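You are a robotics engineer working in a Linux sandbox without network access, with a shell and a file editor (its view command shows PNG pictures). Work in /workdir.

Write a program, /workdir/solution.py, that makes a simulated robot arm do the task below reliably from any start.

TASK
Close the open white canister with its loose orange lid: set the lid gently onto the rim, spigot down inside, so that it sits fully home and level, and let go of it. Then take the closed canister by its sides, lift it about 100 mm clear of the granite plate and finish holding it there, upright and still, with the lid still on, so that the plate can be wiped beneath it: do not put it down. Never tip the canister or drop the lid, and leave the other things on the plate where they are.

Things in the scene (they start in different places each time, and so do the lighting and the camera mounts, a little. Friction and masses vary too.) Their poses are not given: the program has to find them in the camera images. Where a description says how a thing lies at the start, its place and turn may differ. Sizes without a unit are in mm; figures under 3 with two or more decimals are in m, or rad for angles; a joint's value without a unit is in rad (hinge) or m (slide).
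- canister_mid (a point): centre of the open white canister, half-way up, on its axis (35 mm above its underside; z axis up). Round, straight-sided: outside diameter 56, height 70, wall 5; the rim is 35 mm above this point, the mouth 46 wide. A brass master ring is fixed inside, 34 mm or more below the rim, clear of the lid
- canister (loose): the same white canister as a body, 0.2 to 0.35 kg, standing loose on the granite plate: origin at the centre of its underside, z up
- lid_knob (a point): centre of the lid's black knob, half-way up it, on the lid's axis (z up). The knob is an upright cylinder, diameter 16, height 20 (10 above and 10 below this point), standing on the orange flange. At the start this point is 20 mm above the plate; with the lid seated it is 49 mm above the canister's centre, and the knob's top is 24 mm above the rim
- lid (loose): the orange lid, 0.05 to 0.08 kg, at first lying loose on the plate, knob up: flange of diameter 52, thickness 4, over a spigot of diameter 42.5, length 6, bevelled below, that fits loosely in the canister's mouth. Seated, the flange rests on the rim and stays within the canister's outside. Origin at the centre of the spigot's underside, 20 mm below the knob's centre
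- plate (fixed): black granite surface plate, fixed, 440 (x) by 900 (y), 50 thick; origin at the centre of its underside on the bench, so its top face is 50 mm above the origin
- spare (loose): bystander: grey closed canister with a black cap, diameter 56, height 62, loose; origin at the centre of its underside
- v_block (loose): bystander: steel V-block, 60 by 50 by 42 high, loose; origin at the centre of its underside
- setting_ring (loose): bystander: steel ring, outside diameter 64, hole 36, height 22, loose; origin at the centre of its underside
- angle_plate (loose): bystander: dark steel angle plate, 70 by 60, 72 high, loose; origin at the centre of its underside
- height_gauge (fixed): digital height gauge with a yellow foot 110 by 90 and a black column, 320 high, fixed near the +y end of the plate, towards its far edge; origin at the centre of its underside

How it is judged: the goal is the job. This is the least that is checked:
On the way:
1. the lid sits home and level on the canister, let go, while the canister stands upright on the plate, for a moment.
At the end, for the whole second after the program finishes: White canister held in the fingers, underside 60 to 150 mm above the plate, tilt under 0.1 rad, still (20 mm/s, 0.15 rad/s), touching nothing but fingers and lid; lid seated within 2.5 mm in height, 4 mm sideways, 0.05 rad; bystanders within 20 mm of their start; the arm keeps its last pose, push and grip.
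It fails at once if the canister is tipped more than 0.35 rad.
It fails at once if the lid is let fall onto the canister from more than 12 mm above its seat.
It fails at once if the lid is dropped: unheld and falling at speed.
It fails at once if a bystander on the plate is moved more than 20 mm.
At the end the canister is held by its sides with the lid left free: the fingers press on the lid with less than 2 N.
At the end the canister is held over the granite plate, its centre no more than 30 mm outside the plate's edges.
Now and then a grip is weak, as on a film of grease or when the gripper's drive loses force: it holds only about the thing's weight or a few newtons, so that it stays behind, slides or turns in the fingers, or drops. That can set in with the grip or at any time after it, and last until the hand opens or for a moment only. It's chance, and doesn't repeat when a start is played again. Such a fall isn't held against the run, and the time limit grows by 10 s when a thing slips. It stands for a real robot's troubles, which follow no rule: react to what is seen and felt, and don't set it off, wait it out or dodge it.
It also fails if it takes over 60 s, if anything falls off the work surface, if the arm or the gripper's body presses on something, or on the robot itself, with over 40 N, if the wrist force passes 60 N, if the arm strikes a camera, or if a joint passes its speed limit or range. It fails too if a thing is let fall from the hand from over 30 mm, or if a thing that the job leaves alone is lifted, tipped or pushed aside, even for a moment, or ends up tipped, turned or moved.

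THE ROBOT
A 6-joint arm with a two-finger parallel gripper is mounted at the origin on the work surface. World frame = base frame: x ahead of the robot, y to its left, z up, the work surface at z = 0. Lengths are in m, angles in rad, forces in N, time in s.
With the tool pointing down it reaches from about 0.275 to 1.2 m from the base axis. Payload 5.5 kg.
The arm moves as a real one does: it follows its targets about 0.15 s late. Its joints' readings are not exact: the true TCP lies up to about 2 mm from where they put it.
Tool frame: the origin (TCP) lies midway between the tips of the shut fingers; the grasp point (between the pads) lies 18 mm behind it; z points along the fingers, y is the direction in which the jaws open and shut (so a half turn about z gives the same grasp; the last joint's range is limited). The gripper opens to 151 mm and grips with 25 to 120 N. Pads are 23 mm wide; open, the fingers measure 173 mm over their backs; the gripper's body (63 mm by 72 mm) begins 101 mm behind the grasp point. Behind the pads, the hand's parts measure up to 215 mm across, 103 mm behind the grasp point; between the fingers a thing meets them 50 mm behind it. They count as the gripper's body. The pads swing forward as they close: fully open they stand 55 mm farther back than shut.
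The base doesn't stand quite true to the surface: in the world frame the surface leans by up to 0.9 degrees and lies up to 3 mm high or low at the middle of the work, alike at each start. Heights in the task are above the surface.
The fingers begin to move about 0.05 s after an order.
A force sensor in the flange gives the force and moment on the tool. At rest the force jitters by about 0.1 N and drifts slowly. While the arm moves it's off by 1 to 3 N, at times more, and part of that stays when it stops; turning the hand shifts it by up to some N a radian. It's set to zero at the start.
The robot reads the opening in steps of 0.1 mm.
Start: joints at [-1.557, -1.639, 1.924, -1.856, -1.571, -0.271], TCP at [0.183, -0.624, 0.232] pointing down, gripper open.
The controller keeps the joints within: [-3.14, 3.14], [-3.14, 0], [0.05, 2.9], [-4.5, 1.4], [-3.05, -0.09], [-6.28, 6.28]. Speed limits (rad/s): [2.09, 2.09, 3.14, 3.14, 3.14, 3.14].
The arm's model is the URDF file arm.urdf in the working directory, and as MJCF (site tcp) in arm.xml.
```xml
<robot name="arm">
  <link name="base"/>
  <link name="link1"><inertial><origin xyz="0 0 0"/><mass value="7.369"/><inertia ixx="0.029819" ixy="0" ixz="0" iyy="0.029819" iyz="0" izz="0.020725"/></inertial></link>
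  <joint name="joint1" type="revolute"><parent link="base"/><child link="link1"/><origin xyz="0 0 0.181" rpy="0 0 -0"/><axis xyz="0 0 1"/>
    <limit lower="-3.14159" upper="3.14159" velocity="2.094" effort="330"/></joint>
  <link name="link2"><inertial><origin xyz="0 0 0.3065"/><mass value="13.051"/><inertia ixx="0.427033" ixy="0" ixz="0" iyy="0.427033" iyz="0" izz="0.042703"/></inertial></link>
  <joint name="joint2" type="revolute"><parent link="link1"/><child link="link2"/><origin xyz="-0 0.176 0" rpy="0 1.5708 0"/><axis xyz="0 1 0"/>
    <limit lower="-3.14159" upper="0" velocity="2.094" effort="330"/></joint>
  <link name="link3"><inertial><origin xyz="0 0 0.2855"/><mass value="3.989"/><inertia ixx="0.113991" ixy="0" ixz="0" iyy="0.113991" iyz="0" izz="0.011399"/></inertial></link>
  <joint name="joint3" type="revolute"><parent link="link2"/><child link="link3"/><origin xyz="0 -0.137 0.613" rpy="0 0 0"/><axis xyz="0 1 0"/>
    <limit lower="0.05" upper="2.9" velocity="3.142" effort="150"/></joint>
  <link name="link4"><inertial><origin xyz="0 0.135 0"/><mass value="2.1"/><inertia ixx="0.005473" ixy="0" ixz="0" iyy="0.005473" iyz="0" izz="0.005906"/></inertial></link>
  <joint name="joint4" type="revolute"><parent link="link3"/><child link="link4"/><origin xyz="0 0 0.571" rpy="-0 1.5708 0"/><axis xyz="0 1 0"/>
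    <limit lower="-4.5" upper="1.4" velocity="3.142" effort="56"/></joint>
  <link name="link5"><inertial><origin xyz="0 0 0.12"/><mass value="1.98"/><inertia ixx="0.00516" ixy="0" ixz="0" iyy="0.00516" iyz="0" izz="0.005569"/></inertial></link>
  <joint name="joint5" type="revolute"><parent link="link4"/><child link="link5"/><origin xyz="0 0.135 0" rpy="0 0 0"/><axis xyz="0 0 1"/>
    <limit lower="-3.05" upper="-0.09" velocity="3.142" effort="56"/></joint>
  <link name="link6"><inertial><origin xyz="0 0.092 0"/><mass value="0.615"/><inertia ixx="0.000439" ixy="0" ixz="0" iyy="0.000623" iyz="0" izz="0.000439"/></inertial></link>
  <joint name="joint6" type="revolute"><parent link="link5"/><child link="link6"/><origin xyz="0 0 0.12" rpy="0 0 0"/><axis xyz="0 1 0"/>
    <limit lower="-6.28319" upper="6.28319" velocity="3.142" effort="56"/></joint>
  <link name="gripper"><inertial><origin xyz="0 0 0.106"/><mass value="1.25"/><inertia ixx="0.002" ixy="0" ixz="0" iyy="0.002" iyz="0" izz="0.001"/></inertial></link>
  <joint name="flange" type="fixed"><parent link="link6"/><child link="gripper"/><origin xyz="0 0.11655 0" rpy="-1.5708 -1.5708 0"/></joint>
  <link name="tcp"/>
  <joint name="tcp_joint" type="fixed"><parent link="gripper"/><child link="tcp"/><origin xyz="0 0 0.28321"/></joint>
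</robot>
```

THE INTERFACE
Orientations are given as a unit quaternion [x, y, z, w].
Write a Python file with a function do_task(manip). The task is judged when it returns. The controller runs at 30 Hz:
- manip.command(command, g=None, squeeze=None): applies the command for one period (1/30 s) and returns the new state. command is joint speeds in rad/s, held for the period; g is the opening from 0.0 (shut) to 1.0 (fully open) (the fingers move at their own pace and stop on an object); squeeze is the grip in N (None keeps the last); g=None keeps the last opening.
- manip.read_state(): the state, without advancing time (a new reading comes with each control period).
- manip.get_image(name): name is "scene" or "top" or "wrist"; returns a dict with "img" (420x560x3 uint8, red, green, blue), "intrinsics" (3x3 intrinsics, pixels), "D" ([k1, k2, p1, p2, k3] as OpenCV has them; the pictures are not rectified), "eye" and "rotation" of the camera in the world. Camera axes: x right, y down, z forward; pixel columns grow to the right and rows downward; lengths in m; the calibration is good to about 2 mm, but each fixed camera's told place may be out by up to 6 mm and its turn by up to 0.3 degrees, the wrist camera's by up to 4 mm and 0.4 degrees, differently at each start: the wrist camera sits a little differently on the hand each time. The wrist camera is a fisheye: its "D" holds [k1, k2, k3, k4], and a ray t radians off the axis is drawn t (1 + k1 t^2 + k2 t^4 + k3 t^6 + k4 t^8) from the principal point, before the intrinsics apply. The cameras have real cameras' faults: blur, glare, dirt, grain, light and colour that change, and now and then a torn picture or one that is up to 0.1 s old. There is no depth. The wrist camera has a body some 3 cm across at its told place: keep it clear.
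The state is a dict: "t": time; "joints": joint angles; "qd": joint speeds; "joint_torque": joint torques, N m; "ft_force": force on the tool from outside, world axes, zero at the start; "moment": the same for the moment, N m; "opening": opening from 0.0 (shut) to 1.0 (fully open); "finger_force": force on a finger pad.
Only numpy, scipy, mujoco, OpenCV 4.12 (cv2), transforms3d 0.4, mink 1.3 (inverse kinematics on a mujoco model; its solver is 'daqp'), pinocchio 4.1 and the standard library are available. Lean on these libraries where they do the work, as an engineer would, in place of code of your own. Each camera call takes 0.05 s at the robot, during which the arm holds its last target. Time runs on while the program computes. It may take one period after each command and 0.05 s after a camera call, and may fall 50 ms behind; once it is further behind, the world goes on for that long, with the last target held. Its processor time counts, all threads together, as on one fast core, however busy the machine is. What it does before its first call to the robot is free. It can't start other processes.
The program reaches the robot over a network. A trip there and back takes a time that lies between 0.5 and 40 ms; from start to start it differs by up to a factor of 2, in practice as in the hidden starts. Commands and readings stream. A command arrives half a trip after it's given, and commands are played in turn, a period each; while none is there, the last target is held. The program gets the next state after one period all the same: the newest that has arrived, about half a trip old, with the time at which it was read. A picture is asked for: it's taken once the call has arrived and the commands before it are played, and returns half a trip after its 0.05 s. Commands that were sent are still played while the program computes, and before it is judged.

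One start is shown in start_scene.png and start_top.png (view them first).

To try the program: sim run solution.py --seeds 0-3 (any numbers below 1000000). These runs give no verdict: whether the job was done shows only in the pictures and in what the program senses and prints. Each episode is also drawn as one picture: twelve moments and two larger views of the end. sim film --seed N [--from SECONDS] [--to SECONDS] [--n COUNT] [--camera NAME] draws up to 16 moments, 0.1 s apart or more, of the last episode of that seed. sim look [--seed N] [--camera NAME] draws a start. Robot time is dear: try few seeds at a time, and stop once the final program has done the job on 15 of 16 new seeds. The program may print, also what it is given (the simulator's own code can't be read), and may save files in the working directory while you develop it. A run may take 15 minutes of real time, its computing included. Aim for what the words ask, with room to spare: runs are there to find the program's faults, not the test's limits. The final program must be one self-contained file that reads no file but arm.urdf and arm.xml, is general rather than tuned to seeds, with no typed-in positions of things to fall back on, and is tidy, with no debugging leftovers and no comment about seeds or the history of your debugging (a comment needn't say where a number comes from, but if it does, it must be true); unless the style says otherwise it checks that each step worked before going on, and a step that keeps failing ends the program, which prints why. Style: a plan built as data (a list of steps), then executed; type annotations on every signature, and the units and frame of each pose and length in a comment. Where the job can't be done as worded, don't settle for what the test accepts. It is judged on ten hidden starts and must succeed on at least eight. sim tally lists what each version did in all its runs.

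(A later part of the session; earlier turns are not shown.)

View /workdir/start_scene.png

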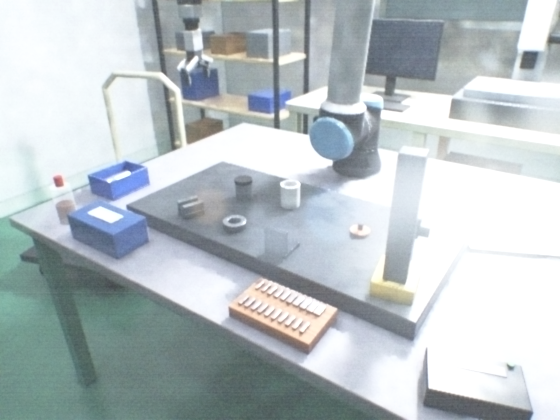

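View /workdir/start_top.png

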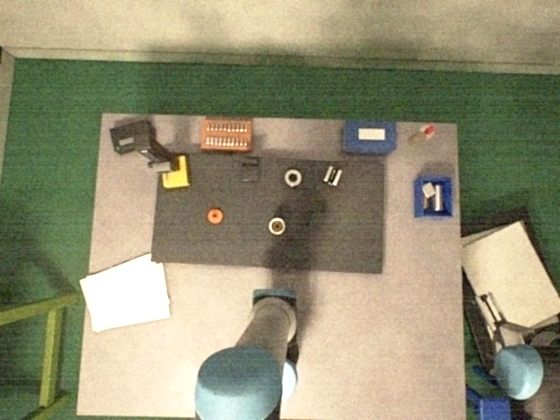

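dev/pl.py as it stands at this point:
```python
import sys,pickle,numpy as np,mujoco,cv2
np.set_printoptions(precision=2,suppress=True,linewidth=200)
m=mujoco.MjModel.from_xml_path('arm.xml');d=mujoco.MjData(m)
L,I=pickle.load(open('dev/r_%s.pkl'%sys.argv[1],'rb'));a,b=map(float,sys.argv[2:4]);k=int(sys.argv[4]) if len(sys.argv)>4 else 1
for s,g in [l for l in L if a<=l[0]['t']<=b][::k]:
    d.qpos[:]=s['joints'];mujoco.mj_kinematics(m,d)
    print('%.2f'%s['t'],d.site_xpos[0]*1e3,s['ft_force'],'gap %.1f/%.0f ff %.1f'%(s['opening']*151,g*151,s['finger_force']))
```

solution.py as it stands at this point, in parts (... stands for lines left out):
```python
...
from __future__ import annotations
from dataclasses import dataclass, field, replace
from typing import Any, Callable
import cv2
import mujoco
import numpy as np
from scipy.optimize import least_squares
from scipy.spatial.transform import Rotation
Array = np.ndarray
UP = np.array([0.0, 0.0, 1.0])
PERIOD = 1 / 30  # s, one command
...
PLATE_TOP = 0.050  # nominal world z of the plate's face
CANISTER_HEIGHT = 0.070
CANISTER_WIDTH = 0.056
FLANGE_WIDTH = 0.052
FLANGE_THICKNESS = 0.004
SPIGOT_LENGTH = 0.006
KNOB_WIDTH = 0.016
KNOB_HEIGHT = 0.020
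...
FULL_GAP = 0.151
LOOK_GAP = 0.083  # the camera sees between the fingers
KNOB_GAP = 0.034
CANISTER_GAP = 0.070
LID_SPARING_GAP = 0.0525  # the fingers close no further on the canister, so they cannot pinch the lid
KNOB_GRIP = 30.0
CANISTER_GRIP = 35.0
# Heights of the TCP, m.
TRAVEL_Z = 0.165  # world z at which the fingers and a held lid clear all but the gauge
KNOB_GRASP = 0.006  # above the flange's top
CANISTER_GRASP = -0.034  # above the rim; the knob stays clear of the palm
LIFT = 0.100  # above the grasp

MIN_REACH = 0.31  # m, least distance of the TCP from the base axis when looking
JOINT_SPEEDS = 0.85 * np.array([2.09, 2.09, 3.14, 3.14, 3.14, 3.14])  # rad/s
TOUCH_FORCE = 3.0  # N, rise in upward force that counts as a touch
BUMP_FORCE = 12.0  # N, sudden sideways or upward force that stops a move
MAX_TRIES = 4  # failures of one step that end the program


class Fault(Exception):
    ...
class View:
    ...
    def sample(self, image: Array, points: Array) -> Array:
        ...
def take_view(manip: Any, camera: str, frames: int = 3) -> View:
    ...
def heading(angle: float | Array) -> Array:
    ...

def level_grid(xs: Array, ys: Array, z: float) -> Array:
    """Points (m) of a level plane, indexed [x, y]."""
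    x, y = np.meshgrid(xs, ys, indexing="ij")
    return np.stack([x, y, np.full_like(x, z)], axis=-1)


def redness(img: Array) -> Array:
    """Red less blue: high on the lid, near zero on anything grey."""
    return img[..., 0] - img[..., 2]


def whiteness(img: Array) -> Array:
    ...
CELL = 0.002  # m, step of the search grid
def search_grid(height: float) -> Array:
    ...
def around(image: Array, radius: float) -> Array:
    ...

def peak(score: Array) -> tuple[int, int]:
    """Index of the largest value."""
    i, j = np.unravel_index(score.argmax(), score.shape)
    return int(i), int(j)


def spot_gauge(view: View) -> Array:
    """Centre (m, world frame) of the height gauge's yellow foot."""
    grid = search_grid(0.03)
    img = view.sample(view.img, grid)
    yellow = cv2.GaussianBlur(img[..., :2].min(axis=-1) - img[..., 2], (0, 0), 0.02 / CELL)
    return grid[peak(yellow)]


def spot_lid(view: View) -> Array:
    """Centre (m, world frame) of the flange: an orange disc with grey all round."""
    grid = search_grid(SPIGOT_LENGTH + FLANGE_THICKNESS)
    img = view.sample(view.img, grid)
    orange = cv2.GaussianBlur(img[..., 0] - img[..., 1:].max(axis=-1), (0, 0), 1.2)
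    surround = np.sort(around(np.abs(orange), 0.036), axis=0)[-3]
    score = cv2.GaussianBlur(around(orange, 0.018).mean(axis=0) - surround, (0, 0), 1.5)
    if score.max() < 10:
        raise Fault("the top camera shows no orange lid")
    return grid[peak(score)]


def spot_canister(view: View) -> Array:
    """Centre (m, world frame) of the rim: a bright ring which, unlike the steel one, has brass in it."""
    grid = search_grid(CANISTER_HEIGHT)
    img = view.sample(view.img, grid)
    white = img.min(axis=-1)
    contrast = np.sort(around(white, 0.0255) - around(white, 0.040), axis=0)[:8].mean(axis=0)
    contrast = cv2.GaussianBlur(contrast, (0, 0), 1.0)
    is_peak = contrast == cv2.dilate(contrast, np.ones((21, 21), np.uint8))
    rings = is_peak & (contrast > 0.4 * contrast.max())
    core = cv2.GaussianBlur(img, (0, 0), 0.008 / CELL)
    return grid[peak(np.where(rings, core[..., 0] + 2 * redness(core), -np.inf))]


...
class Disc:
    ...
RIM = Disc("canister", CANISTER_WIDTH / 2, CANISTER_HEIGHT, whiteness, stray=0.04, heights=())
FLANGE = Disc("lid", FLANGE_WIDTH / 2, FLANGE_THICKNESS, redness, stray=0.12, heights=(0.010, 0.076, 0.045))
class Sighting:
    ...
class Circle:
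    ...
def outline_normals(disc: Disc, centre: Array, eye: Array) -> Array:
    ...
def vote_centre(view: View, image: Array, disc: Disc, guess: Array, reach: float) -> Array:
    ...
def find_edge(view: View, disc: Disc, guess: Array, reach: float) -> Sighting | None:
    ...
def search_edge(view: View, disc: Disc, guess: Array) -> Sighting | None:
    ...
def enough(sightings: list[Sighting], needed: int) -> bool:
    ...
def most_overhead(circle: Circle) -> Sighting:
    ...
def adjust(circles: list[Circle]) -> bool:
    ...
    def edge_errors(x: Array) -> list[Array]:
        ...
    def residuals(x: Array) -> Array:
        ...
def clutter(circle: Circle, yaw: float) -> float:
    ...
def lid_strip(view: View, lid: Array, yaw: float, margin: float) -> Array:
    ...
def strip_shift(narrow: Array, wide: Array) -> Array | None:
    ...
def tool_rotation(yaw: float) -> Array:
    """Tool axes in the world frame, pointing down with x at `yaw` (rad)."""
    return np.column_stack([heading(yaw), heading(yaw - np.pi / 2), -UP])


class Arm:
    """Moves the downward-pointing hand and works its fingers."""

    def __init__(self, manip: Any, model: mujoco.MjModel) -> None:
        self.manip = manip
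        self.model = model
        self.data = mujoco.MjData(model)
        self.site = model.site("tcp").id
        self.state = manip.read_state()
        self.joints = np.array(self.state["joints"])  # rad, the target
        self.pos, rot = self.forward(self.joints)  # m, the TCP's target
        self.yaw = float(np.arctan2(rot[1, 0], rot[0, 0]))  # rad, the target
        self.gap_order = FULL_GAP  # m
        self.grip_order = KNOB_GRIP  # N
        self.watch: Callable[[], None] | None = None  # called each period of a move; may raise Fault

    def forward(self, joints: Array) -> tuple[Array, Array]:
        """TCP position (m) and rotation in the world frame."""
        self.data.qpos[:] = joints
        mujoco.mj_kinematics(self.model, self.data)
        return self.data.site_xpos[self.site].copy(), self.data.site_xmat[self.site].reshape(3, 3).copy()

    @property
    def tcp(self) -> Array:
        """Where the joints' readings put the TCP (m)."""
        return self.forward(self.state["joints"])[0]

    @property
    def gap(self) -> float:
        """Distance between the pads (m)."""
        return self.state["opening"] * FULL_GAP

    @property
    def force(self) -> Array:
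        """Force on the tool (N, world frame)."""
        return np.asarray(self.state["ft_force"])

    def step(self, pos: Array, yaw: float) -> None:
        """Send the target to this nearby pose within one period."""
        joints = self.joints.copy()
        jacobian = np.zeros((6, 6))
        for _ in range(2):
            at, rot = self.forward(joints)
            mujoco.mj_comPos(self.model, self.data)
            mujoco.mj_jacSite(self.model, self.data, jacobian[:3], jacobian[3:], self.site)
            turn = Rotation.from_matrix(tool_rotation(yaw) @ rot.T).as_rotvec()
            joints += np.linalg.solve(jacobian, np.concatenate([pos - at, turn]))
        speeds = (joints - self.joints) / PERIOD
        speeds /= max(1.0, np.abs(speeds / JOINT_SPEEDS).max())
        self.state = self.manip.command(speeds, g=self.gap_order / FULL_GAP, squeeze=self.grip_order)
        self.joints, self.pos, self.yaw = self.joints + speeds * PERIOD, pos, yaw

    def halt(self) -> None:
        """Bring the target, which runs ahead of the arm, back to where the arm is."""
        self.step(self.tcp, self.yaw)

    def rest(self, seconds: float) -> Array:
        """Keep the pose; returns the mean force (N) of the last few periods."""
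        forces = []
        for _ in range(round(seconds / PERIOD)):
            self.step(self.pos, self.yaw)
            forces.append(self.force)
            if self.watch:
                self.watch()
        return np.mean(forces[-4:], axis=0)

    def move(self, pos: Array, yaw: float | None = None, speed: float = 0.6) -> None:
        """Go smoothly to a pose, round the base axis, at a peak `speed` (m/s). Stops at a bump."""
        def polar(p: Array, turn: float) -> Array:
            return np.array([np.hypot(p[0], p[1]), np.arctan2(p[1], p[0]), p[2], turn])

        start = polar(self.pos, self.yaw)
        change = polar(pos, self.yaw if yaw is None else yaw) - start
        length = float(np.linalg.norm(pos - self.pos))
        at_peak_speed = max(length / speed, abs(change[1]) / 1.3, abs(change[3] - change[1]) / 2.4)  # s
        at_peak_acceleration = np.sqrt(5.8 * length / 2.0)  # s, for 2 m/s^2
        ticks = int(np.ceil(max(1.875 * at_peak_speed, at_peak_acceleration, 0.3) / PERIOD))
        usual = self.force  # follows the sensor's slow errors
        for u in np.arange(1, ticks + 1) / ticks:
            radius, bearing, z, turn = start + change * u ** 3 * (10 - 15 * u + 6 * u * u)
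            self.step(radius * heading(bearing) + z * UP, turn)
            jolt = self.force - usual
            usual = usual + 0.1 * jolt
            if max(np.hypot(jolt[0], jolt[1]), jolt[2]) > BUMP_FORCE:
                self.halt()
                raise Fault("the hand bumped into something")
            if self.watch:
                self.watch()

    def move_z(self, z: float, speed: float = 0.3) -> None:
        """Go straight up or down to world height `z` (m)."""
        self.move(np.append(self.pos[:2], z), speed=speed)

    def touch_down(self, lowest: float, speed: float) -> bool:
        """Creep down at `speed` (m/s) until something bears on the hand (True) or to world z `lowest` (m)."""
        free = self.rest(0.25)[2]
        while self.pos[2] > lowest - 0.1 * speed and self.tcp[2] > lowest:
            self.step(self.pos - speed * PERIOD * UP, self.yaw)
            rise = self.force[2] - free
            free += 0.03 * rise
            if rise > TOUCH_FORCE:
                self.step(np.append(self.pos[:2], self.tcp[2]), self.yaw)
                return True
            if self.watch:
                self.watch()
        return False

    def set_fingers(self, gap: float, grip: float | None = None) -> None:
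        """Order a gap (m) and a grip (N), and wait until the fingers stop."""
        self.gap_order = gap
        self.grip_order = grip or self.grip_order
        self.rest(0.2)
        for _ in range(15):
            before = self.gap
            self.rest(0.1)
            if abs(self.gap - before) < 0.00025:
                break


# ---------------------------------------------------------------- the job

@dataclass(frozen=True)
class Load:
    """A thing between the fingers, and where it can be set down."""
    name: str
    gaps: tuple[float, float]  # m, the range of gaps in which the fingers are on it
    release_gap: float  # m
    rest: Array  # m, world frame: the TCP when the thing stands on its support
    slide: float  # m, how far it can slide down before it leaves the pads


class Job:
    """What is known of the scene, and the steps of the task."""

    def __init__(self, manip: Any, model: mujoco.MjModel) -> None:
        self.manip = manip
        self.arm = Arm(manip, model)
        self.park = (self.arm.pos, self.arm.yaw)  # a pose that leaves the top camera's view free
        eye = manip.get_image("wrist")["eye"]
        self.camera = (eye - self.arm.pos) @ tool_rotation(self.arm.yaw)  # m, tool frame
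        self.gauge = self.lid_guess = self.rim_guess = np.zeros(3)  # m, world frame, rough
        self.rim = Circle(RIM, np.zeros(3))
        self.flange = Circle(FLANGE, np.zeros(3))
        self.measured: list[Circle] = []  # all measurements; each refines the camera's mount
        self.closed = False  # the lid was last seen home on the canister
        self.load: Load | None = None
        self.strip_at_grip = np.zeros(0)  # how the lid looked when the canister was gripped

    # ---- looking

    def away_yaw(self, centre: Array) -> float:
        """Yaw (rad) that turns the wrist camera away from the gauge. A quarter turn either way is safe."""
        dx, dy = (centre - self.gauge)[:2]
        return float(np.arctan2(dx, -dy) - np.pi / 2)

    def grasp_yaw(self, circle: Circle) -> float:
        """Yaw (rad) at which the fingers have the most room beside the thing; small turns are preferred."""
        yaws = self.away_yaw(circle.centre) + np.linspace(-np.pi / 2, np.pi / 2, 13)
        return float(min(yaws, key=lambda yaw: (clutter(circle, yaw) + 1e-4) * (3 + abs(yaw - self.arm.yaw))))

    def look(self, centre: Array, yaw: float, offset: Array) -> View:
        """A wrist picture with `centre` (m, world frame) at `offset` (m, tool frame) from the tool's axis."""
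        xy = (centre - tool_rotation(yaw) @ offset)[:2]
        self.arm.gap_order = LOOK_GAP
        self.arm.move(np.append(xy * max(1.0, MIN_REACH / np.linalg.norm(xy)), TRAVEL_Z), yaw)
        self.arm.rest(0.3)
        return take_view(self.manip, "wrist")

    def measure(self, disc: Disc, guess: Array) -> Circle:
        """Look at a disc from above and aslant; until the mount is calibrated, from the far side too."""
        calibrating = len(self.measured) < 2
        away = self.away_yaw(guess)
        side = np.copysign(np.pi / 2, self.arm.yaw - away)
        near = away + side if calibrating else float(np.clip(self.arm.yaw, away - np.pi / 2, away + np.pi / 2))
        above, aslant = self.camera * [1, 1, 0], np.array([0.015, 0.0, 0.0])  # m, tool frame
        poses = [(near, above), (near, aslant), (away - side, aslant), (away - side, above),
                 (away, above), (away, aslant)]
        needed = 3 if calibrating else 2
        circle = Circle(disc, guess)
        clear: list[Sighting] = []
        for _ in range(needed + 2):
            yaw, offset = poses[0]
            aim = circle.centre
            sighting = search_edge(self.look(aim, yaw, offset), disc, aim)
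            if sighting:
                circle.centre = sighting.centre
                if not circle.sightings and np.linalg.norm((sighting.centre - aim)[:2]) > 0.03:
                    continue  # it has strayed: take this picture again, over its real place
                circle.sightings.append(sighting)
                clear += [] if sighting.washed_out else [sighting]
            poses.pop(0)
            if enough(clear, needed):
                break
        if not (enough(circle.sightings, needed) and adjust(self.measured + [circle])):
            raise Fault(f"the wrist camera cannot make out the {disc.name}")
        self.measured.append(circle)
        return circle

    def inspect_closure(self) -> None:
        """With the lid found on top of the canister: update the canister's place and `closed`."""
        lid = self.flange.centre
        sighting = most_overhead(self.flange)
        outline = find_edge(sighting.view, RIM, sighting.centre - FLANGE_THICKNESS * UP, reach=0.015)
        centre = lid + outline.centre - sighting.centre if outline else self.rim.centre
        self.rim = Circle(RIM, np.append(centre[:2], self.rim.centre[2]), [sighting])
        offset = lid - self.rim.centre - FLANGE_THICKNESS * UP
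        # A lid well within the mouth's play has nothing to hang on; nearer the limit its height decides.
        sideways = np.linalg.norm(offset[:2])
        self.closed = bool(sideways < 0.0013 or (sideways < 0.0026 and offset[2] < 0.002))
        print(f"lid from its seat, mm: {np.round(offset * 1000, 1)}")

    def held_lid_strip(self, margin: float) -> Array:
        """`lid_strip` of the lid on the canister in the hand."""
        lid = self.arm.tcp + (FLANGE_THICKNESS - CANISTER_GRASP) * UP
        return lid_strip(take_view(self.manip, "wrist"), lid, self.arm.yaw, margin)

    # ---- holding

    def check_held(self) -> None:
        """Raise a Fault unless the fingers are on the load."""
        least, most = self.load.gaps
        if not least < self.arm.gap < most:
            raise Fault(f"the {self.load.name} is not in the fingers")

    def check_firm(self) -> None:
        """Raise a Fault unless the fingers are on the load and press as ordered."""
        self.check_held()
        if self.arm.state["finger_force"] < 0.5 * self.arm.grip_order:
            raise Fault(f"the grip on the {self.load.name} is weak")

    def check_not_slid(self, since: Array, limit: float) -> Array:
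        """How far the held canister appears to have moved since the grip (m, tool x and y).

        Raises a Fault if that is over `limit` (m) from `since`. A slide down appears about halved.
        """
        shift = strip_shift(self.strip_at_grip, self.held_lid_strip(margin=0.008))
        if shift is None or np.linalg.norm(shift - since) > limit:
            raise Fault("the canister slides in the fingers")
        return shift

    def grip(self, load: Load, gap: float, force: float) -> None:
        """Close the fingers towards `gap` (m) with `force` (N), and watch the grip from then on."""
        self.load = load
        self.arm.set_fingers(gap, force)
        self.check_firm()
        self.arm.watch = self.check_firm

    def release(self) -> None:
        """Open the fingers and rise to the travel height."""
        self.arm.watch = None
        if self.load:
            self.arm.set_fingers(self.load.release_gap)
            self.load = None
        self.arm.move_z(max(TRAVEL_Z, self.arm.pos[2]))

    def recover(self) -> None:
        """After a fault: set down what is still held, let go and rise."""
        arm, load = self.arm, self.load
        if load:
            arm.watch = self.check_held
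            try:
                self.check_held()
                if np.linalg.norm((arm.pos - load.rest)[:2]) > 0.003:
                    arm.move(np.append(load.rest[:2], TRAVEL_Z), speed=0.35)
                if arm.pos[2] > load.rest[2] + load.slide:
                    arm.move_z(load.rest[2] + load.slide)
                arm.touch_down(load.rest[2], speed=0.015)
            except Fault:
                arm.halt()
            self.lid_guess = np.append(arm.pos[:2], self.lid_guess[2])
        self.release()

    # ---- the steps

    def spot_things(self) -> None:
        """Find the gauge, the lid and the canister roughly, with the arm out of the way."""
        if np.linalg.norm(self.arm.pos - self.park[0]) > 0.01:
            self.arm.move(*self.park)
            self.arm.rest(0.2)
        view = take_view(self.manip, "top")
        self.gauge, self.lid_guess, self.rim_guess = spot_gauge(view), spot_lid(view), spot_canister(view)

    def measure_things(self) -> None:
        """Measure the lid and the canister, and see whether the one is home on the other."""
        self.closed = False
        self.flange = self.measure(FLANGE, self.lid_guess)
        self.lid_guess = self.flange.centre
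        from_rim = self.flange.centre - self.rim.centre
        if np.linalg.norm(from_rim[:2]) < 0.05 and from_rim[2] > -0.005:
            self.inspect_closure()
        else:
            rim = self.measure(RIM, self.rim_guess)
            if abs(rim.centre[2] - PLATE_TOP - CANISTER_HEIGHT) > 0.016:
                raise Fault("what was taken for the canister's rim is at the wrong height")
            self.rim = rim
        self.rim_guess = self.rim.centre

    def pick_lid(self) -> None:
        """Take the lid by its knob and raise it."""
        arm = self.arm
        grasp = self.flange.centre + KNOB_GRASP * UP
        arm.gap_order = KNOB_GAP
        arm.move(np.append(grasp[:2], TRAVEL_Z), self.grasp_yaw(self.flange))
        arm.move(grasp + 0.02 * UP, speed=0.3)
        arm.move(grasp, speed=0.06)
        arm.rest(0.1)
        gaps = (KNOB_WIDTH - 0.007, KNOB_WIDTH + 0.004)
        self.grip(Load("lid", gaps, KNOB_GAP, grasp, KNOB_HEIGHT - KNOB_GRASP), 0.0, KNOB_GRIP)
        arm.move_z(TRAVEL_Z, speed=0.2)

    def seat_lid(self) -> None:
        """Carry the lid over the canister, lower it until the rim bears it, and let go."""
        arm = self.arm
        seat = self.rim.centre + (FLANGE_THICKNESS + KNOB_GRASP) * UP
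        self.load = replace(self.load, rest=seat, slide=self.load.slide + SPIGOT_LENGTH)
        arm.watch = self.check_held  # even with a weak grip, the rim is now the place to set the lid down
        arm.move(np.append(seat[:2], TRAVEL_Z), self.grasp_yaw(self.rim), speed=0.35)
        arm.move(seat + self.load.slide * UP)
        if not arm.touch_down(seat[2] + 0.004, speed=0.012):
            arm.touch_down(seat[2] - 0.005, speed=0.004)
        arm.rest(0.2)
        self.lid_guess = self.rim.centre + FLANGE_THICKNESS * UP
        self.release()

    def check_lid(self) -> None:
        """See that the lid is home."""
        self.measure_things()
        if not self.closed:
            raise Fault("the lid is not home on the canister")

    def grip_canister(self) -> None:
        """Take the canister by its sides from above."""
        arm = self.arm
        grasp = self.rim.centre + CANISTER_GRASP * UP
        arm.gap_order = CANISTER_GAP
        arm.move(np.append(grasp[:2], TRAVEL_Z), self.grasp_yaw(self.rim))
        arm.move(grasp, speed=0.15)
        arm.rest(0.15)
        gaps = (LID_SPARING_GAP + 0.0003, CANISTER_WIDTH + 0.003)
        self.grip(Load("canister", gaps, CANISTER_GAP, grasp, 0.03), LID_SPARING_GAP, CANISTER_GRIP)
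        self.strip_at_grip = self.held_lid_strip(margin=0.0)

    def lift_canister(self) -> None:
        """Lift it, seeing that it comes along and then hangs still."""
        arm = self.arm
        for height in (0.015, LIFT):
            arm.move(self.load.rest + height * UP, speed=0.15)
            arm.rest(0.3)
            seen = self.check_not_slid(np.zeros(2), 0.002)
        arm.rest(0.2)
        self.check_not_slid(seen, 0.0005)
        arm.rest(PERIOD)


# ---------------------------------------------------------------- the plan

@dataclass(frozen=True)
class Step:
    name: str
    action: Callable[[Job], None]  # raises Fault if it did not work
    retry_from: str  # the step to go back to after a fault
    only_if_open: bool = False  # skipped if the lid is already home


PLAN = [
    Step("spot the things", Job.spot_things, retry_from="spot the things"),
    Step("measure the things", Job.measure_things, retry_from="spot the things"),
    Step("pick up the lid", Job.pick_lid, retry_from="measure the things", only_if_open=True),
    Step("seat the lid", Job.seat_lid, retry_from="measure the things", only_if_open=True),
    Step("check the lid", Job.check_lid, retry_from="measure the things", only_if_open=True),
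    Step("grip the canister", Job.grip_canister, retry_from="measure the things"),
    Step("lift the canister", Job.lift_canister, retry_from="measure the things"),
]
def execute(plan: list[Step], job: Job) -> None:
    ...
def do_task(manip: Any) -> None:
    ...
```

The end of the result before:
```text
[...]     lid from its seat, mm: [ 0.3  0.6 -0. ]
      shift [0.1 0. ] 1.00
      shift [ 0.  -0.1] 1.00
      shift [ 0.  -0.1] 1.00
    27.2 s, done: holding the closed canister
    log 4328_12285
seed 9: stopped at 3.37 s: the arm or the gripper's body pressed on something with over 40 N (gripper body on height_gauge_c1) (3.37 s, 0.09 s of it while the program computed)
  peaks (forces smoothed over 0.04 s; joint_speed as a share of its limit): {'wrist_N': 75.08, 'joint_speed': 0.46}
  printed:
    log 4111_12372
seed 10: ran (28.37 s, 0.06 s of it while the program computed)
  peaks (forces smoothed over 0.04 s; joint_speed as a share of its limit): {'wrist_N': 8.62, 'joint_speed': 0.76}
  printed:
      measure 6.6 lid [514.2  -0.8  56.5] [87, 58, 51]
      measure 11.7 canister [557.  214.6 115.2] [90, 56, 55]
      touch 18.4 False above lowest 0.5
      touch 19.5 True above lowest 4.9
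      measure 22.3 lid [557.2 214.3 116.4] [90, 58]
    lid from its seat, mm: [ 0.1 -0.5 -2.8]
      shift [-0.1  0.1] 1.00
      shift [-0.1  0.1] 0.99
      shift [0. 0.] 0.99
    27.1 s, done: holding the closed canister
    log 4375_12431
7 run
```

```bash
cd /workdir; python3 dev/pl.py 4111_12372 0 4 5; cat > dev/t6.py <<'E'
import sys;sys.path.insert(0,'.')
from solution import *
import pickle,glob
np.set_printoptions(precision=3,suppress=True)
for f in sorted(glob.glob('dev/r_*.pkl')):
    d=[d for t,n,d in pickle.load(open(f,'rb'))[1] if n=='top'][0]
    class M:
        def get_image(s,n):return d
    view=take_view(M(),'top');g,l,c=spot_gauge(view),spot_lid(view),spot_canister(view)
    print(f,g[:2],l[:2],c[:2],'%.3f %.3f'%(np.linalg.norm((g-l)[:2]),np.linalg.norm((g-c)[:2])))
    if '4111' in f: cv2.imwrite('dev/a.png',cv2.resize(d['img'][...,::-1],None,fx=2,fy=2))
E
python3 dev/t6.py; ls -t pics | head -8; python3 dev/pl.py 4018_12359 15.9 18 2
```

View /workdir/dev/a.png

```text
0.33 [ 182.62 -623.83  232.01] [0.06 0.26 0.03] gap 151.0/83 ff 0.0
0.49 [ 182.86 -623.8   232.  ] [-0.25 -0.38 -0.13] gap 134.5/83 ff 0.0
0.66 [ 185.69 -623.41  231.84] [-0.67  0.22 -0.1 ] gap 106.6/83 ff 0.0
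0.82 [ 195.32 -621.98  231.32] [-0.99  0.09 -0.19] gap 83.0/83 ff 0.0
0.99 [ 215.2  -618.53  230.23] [-0.32 -0.28 -0.88] gap 83.0/83 ff 0.0
1.16 [ 247.43 -611.54  228.46] [-1.11 -1.6  -1.41] gap 83.0/83 ff 0.0
1.32 [ 292.77 -598.78  225.96] [-0.41 -0.7  -0.9 ] gap 83.0/83 ff 0.0
1.49 [ 350.5  -577.25  222.71] [-0.29 -0.32 -0.73] gap 83.0/83 ff 0.0
1.66 [ 418.36 -543.66  218.78] [-2.64 -2.52  0.54] gap 83.0/83 ff 0.0
1.82 [ 492.48 -495.05  214.25] [-0.25 -3.83  0.62] gap 83.0/83 ff 0.0
1.99 [ 567.65 -429.55  209.19] [ 2.08 -3.31  0.07] gap 83.0/83 ff 0.0
2.16 [ 637.96 -347.18  203.91] [ 0.71  0.53 -0.12] gap 83.0/83 ff 0.0
2.33 [ 697.69 -250.23  198.47] [ 1.72 -1.09 -1.6 ] gap 83.0/83 ff 0.0
2.49 [ 742.38 -143.15  192.88] [ 0.55 -0.68  1.53] gap 83.0/83 ff 0.0
2.66 [769.78 -32.01 187.55] [ 2.85 -0.74  1.35] gap 83.0/83 ff 0.0
2.83 [780.14  76.62 182.55] [ 0.45  0.3  -0.09] gap 83.0/83 ff 0.0
2.99 [776.18 176.67 178.03] [ 1.61  0.8  -1.28] gap 83.0/83 ff 0.0
3.16 [762.29 263.46 174.12] [ 0.45  0.33 -1.45] gap 83.0/83 ff 0.0
3.33 [743.53 334.13 170.91] [-0.52 -0.01  0.61] gap 83.0/83 ff 0.0
dev/r_3978_12164.pkl [0.66  0.388] [0.594 0.054] [0.578 0.228] 0.340 0.180
dev/r_4008_12323.pkl [0.602 0.416] [0.49  0.034] [0.522 0.206] 0.398 0.225
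dev/r_4018_12359.pkl [0.686 0.358] [0.602 0.202] [ 0.526 -0.17 ] 0.177 0.552
dev/r_4109_12234.pkl [0.644 0.388] [ 0.532 -0.134] [0.504 0.266] 0.534 0.186
dev/r_4111_12372.pkl [0.678 0.356] [0.73 0.37] [0.534 0.002] 0.054 0.382
dev/r_4122_12376.pkl [0.548 0.304] [ 0.44  -0.062] [ 0.49  -0.156] 0.382 0.464
dev/r_4185_12116.pkl [0.704 0.348] [ 0.564 -0.254] [ 0.584 -0.014] 0.618 0.381
dev/r_4252_12388.pkl [0.566 0.32 ] [0.544 0.036] [0.616 0.132] 0.285 0.195
dev/r_4328_12285.pkl [0.646 0.4  ] [0.5   0.042] [0.476 0.23 ] 0.387 0.240
dev/r_4375_12431.pkl [0.686 0.328] [0.514 0.   ] [0.556 0.214] 0.370 0.173
dev/r_4380_12264.pkl [0.644 0.306] [ 0.43  -0.072] [ 0.346 -0.272] 0.434 0.650
film_29_10.png
film_29_9.png
film_29_8.png
film_29_7.png
film_29_6.png
film_29_5.png
film_29_4.png
film_22_0.png
15.93 [606.61 201.71  61.54] [ 2.25 -1.07  4.96] gap 13.3/0 ff 30.1
15.99 [606.43 201.69  61.7 ] [ 2.84 -0.86 -1.2 ] gap 13.3/0 ff 29.9
16.06 [606.12 201.67  62.71] [ 2.35 -1.39 -1.41] gap 13.3/0 ff 29.9
16.12 [606.   201.66  65.61] [ 2.86 -0.7  -2.73] gap 13.3/0 ff 29.9
16.19 [605.96 201.66  70.74] [ 1.34 -0.93 -2.62] gap 13.3/0 ff 29.9
16.26 [605.99 201.65  78.22] [ 2.85 -1.81 -2.91] gap 14.5/0 ff 16.3
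16.32 [606.09 201.66  87.82] [ 2.39 -1.41 -1.41] gap 15.4/0 ff 4.7
16.39 [606.59 201.72  97.15] [ 3.01 -0.62  1.86] gap 12.4/0 ff 33.7
16.46 [607.09 201.75 100.92] [ 2.93 -0.63  2.45] gap 12.4/0 ff 33.7
16.52 [607.17 201.77  97.95] [ 3.53 -1.08  1.14] gap 12.4/0 ff 33.7
16.59 [606.86 201.74  90.55] [ 3.84 -3.36 -1.17] gap 12.4/0 ff 33.7
16.66 [606.3  201.68  83.05] [ 3.42 -1.46 -2.32] gap 12.4/0 ff 33.7
16.73 [605.95 201.66  78.47] [ 2.94 -1.29 -2.39] gap 12.4/0 ff 33.7
16.79 [605.97 201.66  76.41] [ 2.52 -1.33 -1.12] gap 12.4/0 ff 33.7
16.86 [606.08 201.67  75.6 ] [ 2.85 -1.14 -0.83] gap 12.4/0 ff 33.7
16.93 [606.16 201.67  75.28] [ 2.43 -1.35 -0.73] gap 12.4/0 ff 33.7
16.99 [606.23 201.68  75.02] [ 2.16 -1.3  -0.45] gap 12.4/0 ff 33.7
17.06 [606.27 201.68  74.45] [ 2.29 -1.04 -0.64] gap 12.4/0 ff 33.7
17.12 [606.27 201.69  73.64] [ 1.93 -0.99 -0.52] gap 12.4/0 ff 33.7
17.19 [606.26 201.68  72.71] [ 2.32 -1.3  -0.26] gap 12.4/0 ff 33.7
17.26 [606.25 201.69  71.73] [ 2.76 -1.63 -0.64] gap 12.4/0 ff 33.7
17.32 [606.24 201.68  70.74] [ 3.02 -0.68  0.04] gap 12.4/0 ff 33.7
17.39 [606.24 201.69  69.75] [ 3.17 -0.81 -0.15] gap 12.4/0 ff 33.7
17.46 [606.24 201.69  68.75] [ 3.22 -1.52 -0.6 ] gap 12.4/0 ff 33.7
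17.52 [606.23 201.68  67.74] [ 3.05 -0.11 -0.46] gap 12.4/0 ff 33.7
17.59 [606.76 201.76  67.37] [-2.92 -0.27 21.  ] gap 12.4/0 ff 36.3
17.66 [607.03 201.76  67.46] [ 3.78 -0.47  0.72] gap 14.0/34 ff 18.1
17.73 [606.43 201.7   67.16] [ 3.11 -0.28 -0.16] gap 24.1/34 ff 0.0
17.79 [606.33 201.69  67.27] [ 3.43 -0.3   0.03] gap 33.4/34 ff 0.0
17.86 [606.32 201.69  67.37] [ 3.18 -0.51  0.27] gap 33.9/34 ff 0.0
17.93 [606.32 201.69  67.42] [ 3.29 -0.43  0.36] gap 33.9/34 ff 0.0
17.99 [606.31 201.69  67.43] [ 3.53 -0.25  0.08] gap 33.9/34 ff 0.0
```

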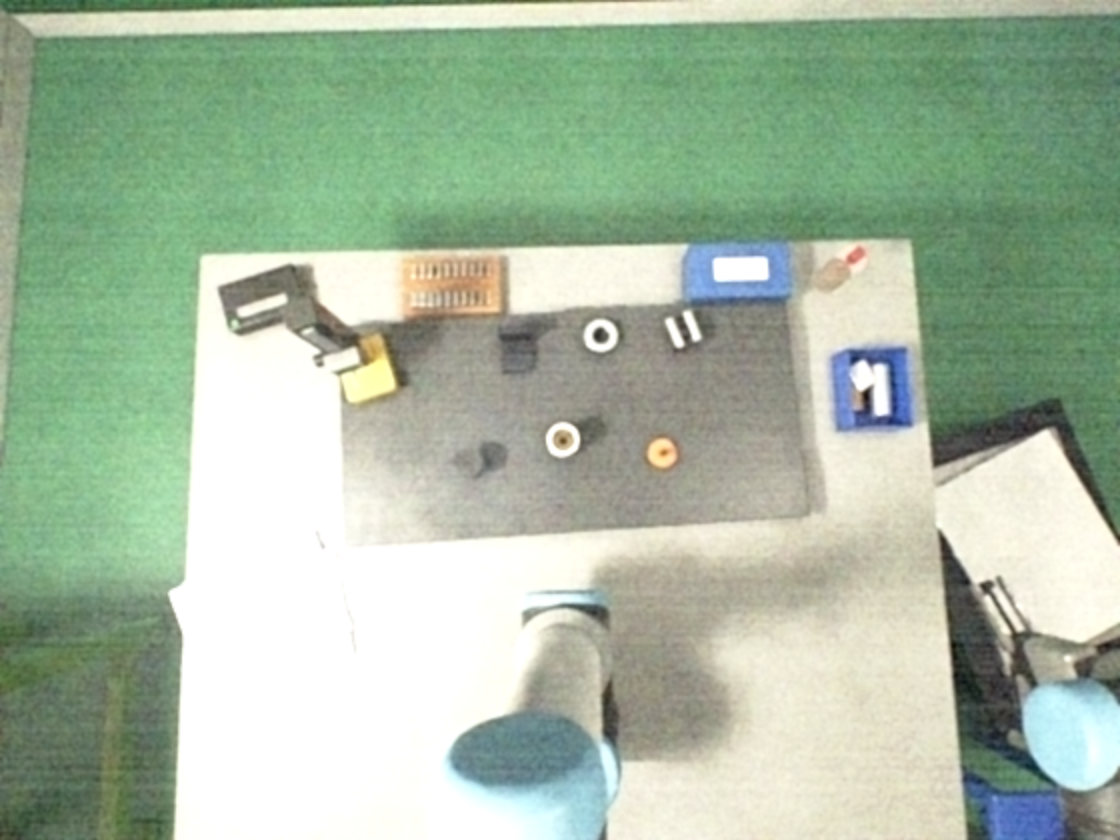

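```bash
cd /workdir; cat > dev/t7.py <<'E'
import sys;sys.path.insert(0,'.')
from solution import *
import pickle,glob
np.set_printoptions(precision=3,suppress=True,linewidth=200)
def tops(score,grid,n=3):
    pk=(score==cv2.dilate(score,np.ones((31,31),np.uint8)));o=np.argsort(-score[pk])[:n]
    return [(tuple(grid[pk][i][:2].round(2).tolist()),round(float(score[pk][i]))) for i in o]
for f in sorted(glob.glob('dev/r_*.pkl')):
    it=iter([d for t,n,d in pickle.load(open(f,'rb'))[1] if n=='top'])
    class M:
        def get_image(s,n):return next(it)
    view=take_view(M(),'top')
    grid = search_grid(0.01);img = view.sample(view.img, grid)
    orange = cv2.GaussianBlur(img[..., 0] - img[..., 1:].max(axis=-1), (0, 0), 1.2)
    s1 = cv2.GaussianBlur(around(orange, 0.018).mean(axis=0) - np.sort(around(np.abs(orange), 0.036), axis=0)[-3], (0, 0), 1.5)
    red=cv2.GaussianBlur(redness(img),(0,0),1.2)
    s2=cv2.GaussianBlur(np.sort(around(red,0.018),0)[:8].mean(0)-np.sort(around(red,0.038),0)[-4:].mean(0),(0,0),1.5)
    print(f,tops(s1,grid),tops(s2,grid))
    if '4111' in f:
        i=peak(s2);print(img[i[0]+8,i[1]],img[i[0]+25,i[1]]);cv2.imwrite('dev/a.png',np.hstack([img[...,::-1],np.repeat((orange*2+60)[...,None],3,-1),np.repeat((red*1.5+30)[...,None],3,-1)][:3]).clip(0,255).astype(np.uint8))
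E
python3 dev/t7.py
```

View /workdir/dev/a.png

```text
dev/r_3978_12164.pkl [((0.59, 0.05), 39), ((0.59, 0.24), 9), ((0.84, -0.54), 7)] [((0.59, 0.05), 59), ((0.59, 0.24), 19), ((0.66, 0.39), 6)]
dev/r_4008_12323.pkl [((0.49, 0.03), 41), ((0.84, 0.16), 3), ((0.84, -0.54), 3)] [((0.49, 0.03), 61), ((0.53, 0.21), 14), ((0.6, 0.43), 11)]
dev/r_4018_12359.pkl [((0.6, 0.2), 40), ((0.84, 0.29), 12), ((0.84, 0.14), 10)] [((0.6, 0.2), 53), ((0.53, -0.18), 19), ((0.69, 0.37), 12)]
dev/r_4109_12234.pkl [((0.53, -0.13), 44), ((0.84, 0.29), 9), ((0.84, 0.14), 5)] [((0.53, -0.13), 64), ((0.51, 0.28), 19), ((0.65, 0.39), 13)]
dev/r_4111_12372.pkl [((0.73, 0.37), 14), ((0.51, -0.19), 11), ((0.54, 0.0), 10)] [((0.51, -0.19), 38), ((0.54, 0.0), 16), ((0.84, -0.53), 7)]
[255.    227.828 164.172] [149.125 147.832 132.637]
dev/r_4122_12376.pkl [((0.44, -0.06), 40), ((0.5, -0.16), 8), ((0.84, -0.54), 5)] [((0.44, -0.06), 60), ((0.55, 0.31), 24), ((0.5, -0.16), 16)]
dev/r_4185_12116.pkl [((0.56, -0.25), 38), ((0.84, 0.3), 15), ((0.83, 0.14), 13)] [((0.56, -0.25), 57), ((0.59, -0.02), 17), ((0.71, 0.35), 14)]
dev/r_4252_12388.pkl [((0.54, 0.04), 41), ((0.62, 0.14), 8), ((0.57, 0.31), 5)] [((0.54, 0.04), 61), ((0.62, 0.14), 17), ((0.57, 0.32), 9)]
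dev/r_4328_12285.pkl [((0.5, 0.04), 28), ((0.84, -0.54), 6), ((0.48, 0.24), 5)] [((0.5, 0.04), 41), ((0.48, 0.24), 11), ((0.64, 0.41), 8)]
dev/r_4375_12431.pkl [((0.51, 0.0), 44), ((0.84, 0.14), 18), ((0.84, 0.29), 14)] [((0.51, 0.0), 65), ((0.56, 0.22), 21), ((0.69, 0.33), 11)]
dev/r_4380_12264.pkl [((0.43, -0.07), 34), ((0.34, -0.29), 9), ((0.84, -0.54), 6)] [((0.43, -0.07), 49), ((0.34, -0.28), 16), ((0.64, 0.31), 12)]
```

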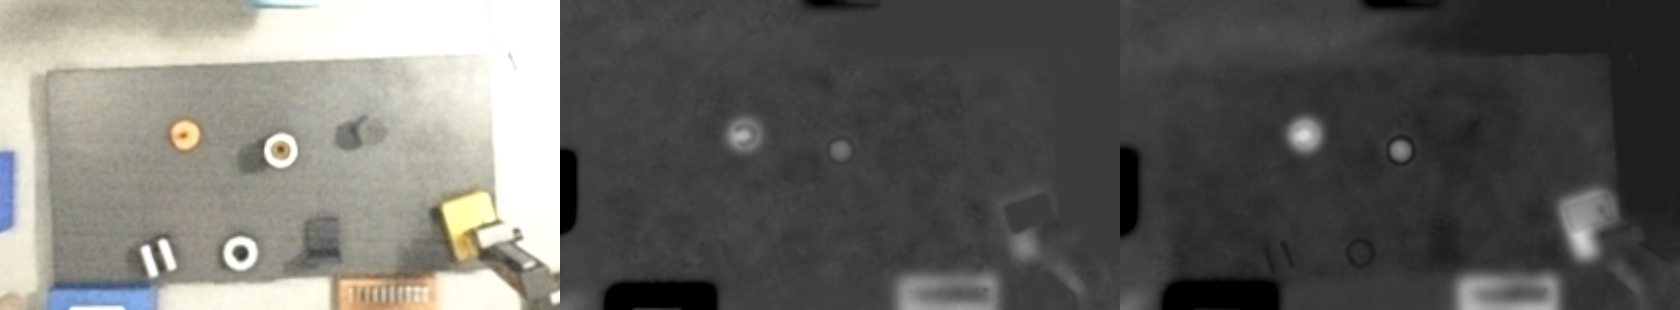

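```bash
cd /workdir; cat > dev/edit3.py <<'E'
s=open('solution.py').read()
def rep(a,b):
    global s
    assert s.count(a)==1,a
    s=s.replace(a,b)
a=s.index("def spot_gauge");b=s.index("def spot_canister")
s=s[:a]+'''def spot_gauge(view: View) -> Array:
    """Centre (m, world frame) of the height gauge's yellow foot."""
    grid = search_grid(0.03)
    red, green, blue = cv2.split(view.sample(view.img, grid))
    yellow = np.maximum(np.minimum(red, green) - blue - np.abs(red - green), 0)
    return grid[peak(cv2.GaussianBlur(yellow, (0, 0), 0.02 / CELL))]


def spot_lid(view: View, gauge: Array) -> Array:
    """Centre (m, world frame) of the flange: an orange disc with grey all round."""
    grid = search_grid(SPIGOT_LENGTH + FLANGE_THICKNESS)
    red = cv2.GaussianBlur(redness(view.sample(view.img, grid)), (0, 0), 1.2)
    inside = np.sort(around(red, 0.019), axis=0)[:8].mean(axis=0)
    outside = np.sort(around(red, 0.038), axis=0)[-4:].mean(axis=0)
    score = cv2.GaussianBlur(inside - outside, (0, 0), 1.5) * clear_of(gauge, grid)
    if score.max() < 10:
        raise Fault("the top camera shows no orange lid")
    return grid[peak(score)]


'''+s[b:]
rep("def spot_canister(view: View) -> Array:","def spot_canister(view: View, gauge: Array) -> Array:")
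rep("contrast = cv2.GaussianBlur(contrast, (0, 0), 1.0)","contrast = cv2.GaussianBlur(contrast, (0, 0), 1.0) * clear_of(gauge, grid)")
rep('''def redness(''','''def clear_of(gauge: Array, points: Array, distance: float = GAUGE_KEEP_OUT) -> Array:
    """Which points lie over `distance` (m), in plan, from the gauge (all in m, world frame)."""
    return np.linalg.norm((points - gauge)[..., :2], axis=-1) > distance


def redness(''')
rep('''JOINT_SPEEDS =''','''GAUGE_KEEP_OUT = 0.11  # m, in plan, from the gauge's foot: neither the TCP nor the wrist camera goes nearer
JOINT_SPEEDS =''')
rep('''        self.gauge, self.lid_guess, self.rim_guess = spot_gauge(view), spot_lid(view), spot_canister(view)
''','''        gauge = self.arm.gauge = spot_gauge(view)
        self.lid_guess, self.rim_guess = spot_lid(view, gauge), spot_canister(view, gauge)
''')
rep('''        eye = manip.get_image("wrist")["eye"]
        self.camera = (eye - self.arm.pos) @ tool_rotation(self.arm.yaw)  # m, tool frame
        self.gauge = self.lid_guess = self.rim_guess =''','''        self.lid_guess = self.rim_guess =''')
rep("centre - self.gauge","centre - self.arm.gauge")
rep("self.camera * [1, 1, 0]","self.arm.camera * [1, 1, 0]")
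rep('''        self.gap_order = FULL_GAP  # m
''','''        self.camera = (manip.get_image("wrist")["eye"] - self.pos) @ rot  # m, tool frame
        self.gauge = np.full(3, np.inf)  # m, world frame, once it has been seen
        self.gap_order = FULL_GAP  # m
''')
rep('''        usual = self.force  # follows the sensor's slow errors
        for u in np.arange(1, ticks + 1) / ticks:
            radius, bearing, z, turn = start + change * u ** 3 * (10 - 15 * u + 6 * u * u)
            self.step(radius * heading(bearing) + z * UP, turn)
''','''        u = np.arange(1, ticks + 1)[:, None] / ticks
        radii, bearings, heights, yaws = (start + change * u ** 3 * (10 - 15 * u + 6 * u * u)).T
        path = radii[:, None] * heading(bearings) + heights[:, None] * UP
        if not clear_of(self.gauge, np.stack([path, path + self.camera[0] * heading(yaws)])).all():
            raise Fault("the way leads too near the height gauge")
        usual = self.force  # follows the sensor's slow errors
        for point, turn in zip(path, yaws):
            self.step(point, turn)
''')
rep("def clear_of(gauge: Array, points: Array, distance: float = GAUGE_KEEP_OUT) -> Array:","def clear_of(gauge: Array, points: Array) -> Array:")
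rep("Which points lie over `distance` (m), in plan, from the gauge (all in m, world frame).","Which points lie outside the keep-out round the gauge (all in m, world frame).")
rep("axis=-1) > distance","axis=-1) > GAUGE_KEEP_OUT")
rep("speed=0.015)","speed=0.010)")
rep("sideways < 0.0026","sideways < 0.0024")
open('solution.py','w').write(s)
E
python3 dev/edit3.py
cat > dev/t6.py <<'E'
import sys;sys.path.insert(0,'.')
from solution import *
import pickle,glob
np.set_printoptions(precision=3,suppress=True)
m=mujoco.MjModel.from_xml_path('arm.xml');D=mujoco.MjData(m)
for f in sorted(glob.glob('dev/r_*.pkl')):
    L,I=pickle.load(open(f,'rb'));it=iter([d for t,n,d in I if n=='top'])
    class M:
        def get_image(s,n):return next(it)
    view=take_view(M(),'top');g=spot_gauge(view);l,c=spot_lid(view,g),spot_canister(view,g)
    P=[]
    for s,_ in L:
        D.qpos[:]=s['joints'];mujoco.mj_kinematics(m,D);R=D.site_xmat[0].reshape(3,3);p=D.site_xpos[0];k=(s['opening']*.151+.064)/2
        P.append([p.copy(),p+R@[.0985,-.015,0],p+R@[0,k,0],p+R@[0,-k,0]])
    print(f,g[:2],l[:2],c[:2],np.linalg.norm((np.array(P)-g)[...,:2],axis=-1).min(0))
E
python3 dev/t6.py
cat > dev/inject.py <<'E'

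_do2=do_task
def do_task(manip):
    e=manip.get_image('top')['eye'];mode={4008:0,4122:1,4252:2,4111:3}[int(e[0]*1e4)];print('mode',mode);n=[0]
    def swap(name,f):
        i=[s.name for s in PLAN].index(name);PLAN[i]=replace(PLAN[i],action=f)
    if mode==0:   # first seating 4.5 mm off
        def f(job):
            n[0]+=1;c=job.rim.centre
            if n[0]==1: job.rim.centre=c+[0.003,0.0033,0]
            Job.seat_lid(job);job.rim.centre=c
        swap('seat the lid',f)
    if mode==1:   # lid left 9 cm from where it is believed to be
        def f(job):
            n[0]+=1
            if n[0]>1: return Job.seat_lid(job)
            a=job.arm;p=a.pos.copy();a.move(p+[-0.02,0.09,0]);a.move_z(job.load.rest[2]+0.008);a.touch_down(0.05,0.008);job.release();a.move(p);raise Fault('injected stray')
        swap('seat the lid',f)
    if mode==2:   # fault at the top of the lift, then a failed measurement
        def f(job):
            n[0]+=1;Job.lift_canister(job)
            if n[0]==1: raise Fault('injected slide')
        swap('lift the canister',f)
        def g(job):
            if n[0]==1: n[0]+=1;raise Fault('injected blind')
            Job.measure_things(job)
        swap('measure the things',g)
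    _do2(manip)
E
cat solution.py dev/wrap.py dev/inject.py > dev/runi.py; sim run dev/runi.py --seeds 1-3; sim run dev/runi.py --seeds 9
```

```text
dev/r_3978_12164.pkl [0.662 0.386] [0.594 0.054] [0.578 0.228] [0.177 0.172 0.106 0.104]
dev/r_4008_12323.pkl [0.6   0.416] [0.49  0.034] [0.522 0.206] [0.224 0.224 0.16  0.152]
dev/r_4018_12359.pkl [0.684 0.36 ] [0.602 0.202] [ 0.526 -0.17 ] [0.175 0.173 0.104 0.102]
dev/r_4109_12234.pkl [0.64  0.392] [ 0.532 -0.134] [0.504 0.266] [0.181 0.185 0.11  0.108]
dev/r_4111_12372.pkl [0.672 0.358] [ 0.51  -0.192] [0.534 0.002] [0.069 0.149 0.03  0.139]
dev/r_4122_12376.pkl [0.546 0.306] [ 0.44  -0.062] [ 0.49  -0.156] [0.381 0.381 0.316 0.316]
dev/r_4185_12116.pkl [0.702 0.35 ] [ 0.564 -0.254] [ 0.584 -0.014] [0.362 0.38  0.309 0.292]
dev/r_4252_12388.pkl [0.564 0.326] [0.544 0.036] [0.616 0.132] [0.157 0.198 0.083 0.125]
dev/r_4328_12285.pkl [0.644 0.402] [0.5   0.042] [0.476 0.23 ] [0.153 0.238 0.164 0.132]
dev/r_4375_12431.pkl [0.686 0.328] [0.514 0.   ] [0.558 0.214] [0.169 0.166 0.102 0.097]
dev/r_4380_12264.pkl [0.642 0.308] [ 0.432 -0.072] [ 0.346 -0.272] [0.432 0.426 0.36  0.359]
seed 1: ran (27.18 s, 0.11 s of it while the program computed)
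  peaks (forces smoothed over 0.04 s; joint_speed as a share of its limit): {'wrist_N': 9.41, 'joint_speed': 0.75}
  printed:
    mode 0
      measure 6.8 lid [494.9  22.9  58.9] [89, 62, 62]
      measure 11.8 canister [528.  196.4 117.4] [90, 56, 55]
      touch 18.3 True above lowest 0.2
      measure 21.0 lid [529.1 197.6 120.9] [84, 60]
    lid from its seat, mm: [-0.3 -0.1 -0.5]
      shift [-0.1  0.1] 1.00
      shift [0. 0.] 0.99
      shift [ 0.1 -0.1] 0.99
    25.9 s, done: holding the closed canister
    log 4008_12323
seed 2: stopped at 60.00 s: out of time (60.0 s, 0.42 s of it while the program computed)
  peaks (forces smoothed over 0.04 s; joint_speed as a share of its limit): {'wrist_N': 8.61, 'joint_speed': 0.76}
  printed:
    mode 1
      measure 6.4 lid [432.2 -65.1  58.7] [83, 60, 56]
      measure 11.4 canister [ 483.8 -160.3  120. ] [90, 55, 55]
      touch 17.4 True above lowest 13.8
    18.9 s, seat the lid: injected stray
      measure 22.0 lid [412.3  24.5  56.7] [80, 61]
      measure 24.2 canister [ 483.7 -160.4  119.5] [90, 55]
    26.8 s, pick up the lid: the grip on the lid is weak
      touch 27.6 False above lowest 0.3
      measure 30.4 lid [412.2  24.5  57.3] [79, 55]
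      measure 32.5 canister [ 483.7 -160.4  119.5] [90, 55]
    35.1 s, pick up the lid: the grip on the lid is weak
      touch 35.7 False above lowest 0.2
      measure 38.5 lid [412.1  24.5  57.3] [81, 57]
      measure 40.6 canister [ 483.7 -160.4  120. ] [90, 55]
      touch 47.2 False above lowest 0.5
      touch 48.1 True above lowest 5.8
      measure 50.9 lid [ 483.7 -160.6  122.6] [87, 49]
    lid from its seat, mm: [-0.1 -0.3 -1.4]
    53.1 s, lift the canister: the grip on the canister is weak
      touch 53.5 False above lowest 0.1
      measure 56.1 lid [ 483.3 -160.8  122.4] [82, 44]
    lid from its seat, mm: [-0.  -0.2 -1.7]
      shift [-0.1  0. ] 1.00
    log 4122_12376
seed 3: ran (38.58 s, 0.32 s of it while the program computed)
  peaks (forces smoothed over 0.04 s; joint_speed as a share of its limit): {'wrist_N': 11.92, 'joint_speed': 0.75}
  printed:
    mode 2
      measure 6.8 lid [542.   37.6  60.6] [89, 58, 61]
      measure 11.9 canister [615.2 134.3 120.3] [90, 55, 56]
      touch 19.3 False above lowest 0.5
      touch 20.4 True above lowest 5.4
      measure 23.1 lid [615.5 133.8 124.9] [90, 52]
    lid from its seat, mm: [ 0.1 -0.5  0.6]
      shift [ 0.  -0.1] 1.00
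      shift [ 0.  -0.1] 0.99
      shift [ 0.  -0.1] 0.99
    27.8 s, lift the canister: injected slide
      touch 31.7 True above lowest 0.5
    32.5 s, measure the things: injected blind
    35.7 s, measure the things: the way leads too near the height gauge
    36.2 s, measure the things: the way leads too near the height gauge
    36.8 s, measure the things: the way leads too near the height gauge
    gave up: could not measure the things in 4 tries: the way leads too near the height gauge
    log 4252_12388
seed 1 drawn, picture: /workdir/pics/film_32_1.png
seed 2 drawn, picture: /workdir/pics/film_32_2.png
seed 3 drawn, picture: /workdir/pics/film_32_3.png
3 run
seed 9: ran (35.44 s, 0.07 s of it while the program computed)
  peaks (forces smoothed over 0.04 s; joint_speed as a share of its limit): {'wrist_N': 8.32, 'joint_speed': 0.75}
  printed:
    mode 3
      measure 6.1 lid [ 501.6 -194.1   62.3] [84, 56, 57]
      measure 11.2 canister [527.1  -2.5 120.2] [90, 55, 55]
    13.9 s, pick up the lid: the grip on the lid is weak
      touch 14.7 False above lowest 0.2
      measure 17.4 lid [ 501.6 -194.    62.7] [83, 60]
      measure 19.6 canister [526.9  -2.3 119.3] [90, 55]
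      touch 26.1 False above lowest 0.5
      touch 26.7 True above lowest 7.0
      measure 29.4 lid [526.6  -3.  124.6] [89, 38]
    lid from its seat, mm: [-0.3 -0.5  1.3]
      shift [-0.1 -0.1] 0.99
      shift [ 0.1 -0.1] 0.98
      shift [ 0.1 -0.1] 0.98
    34.1 s, done: holding the closed canister
    log 4111_12372
seed 9 drawn, picture: /workdir/pics/film_33_9.png
1 run
```

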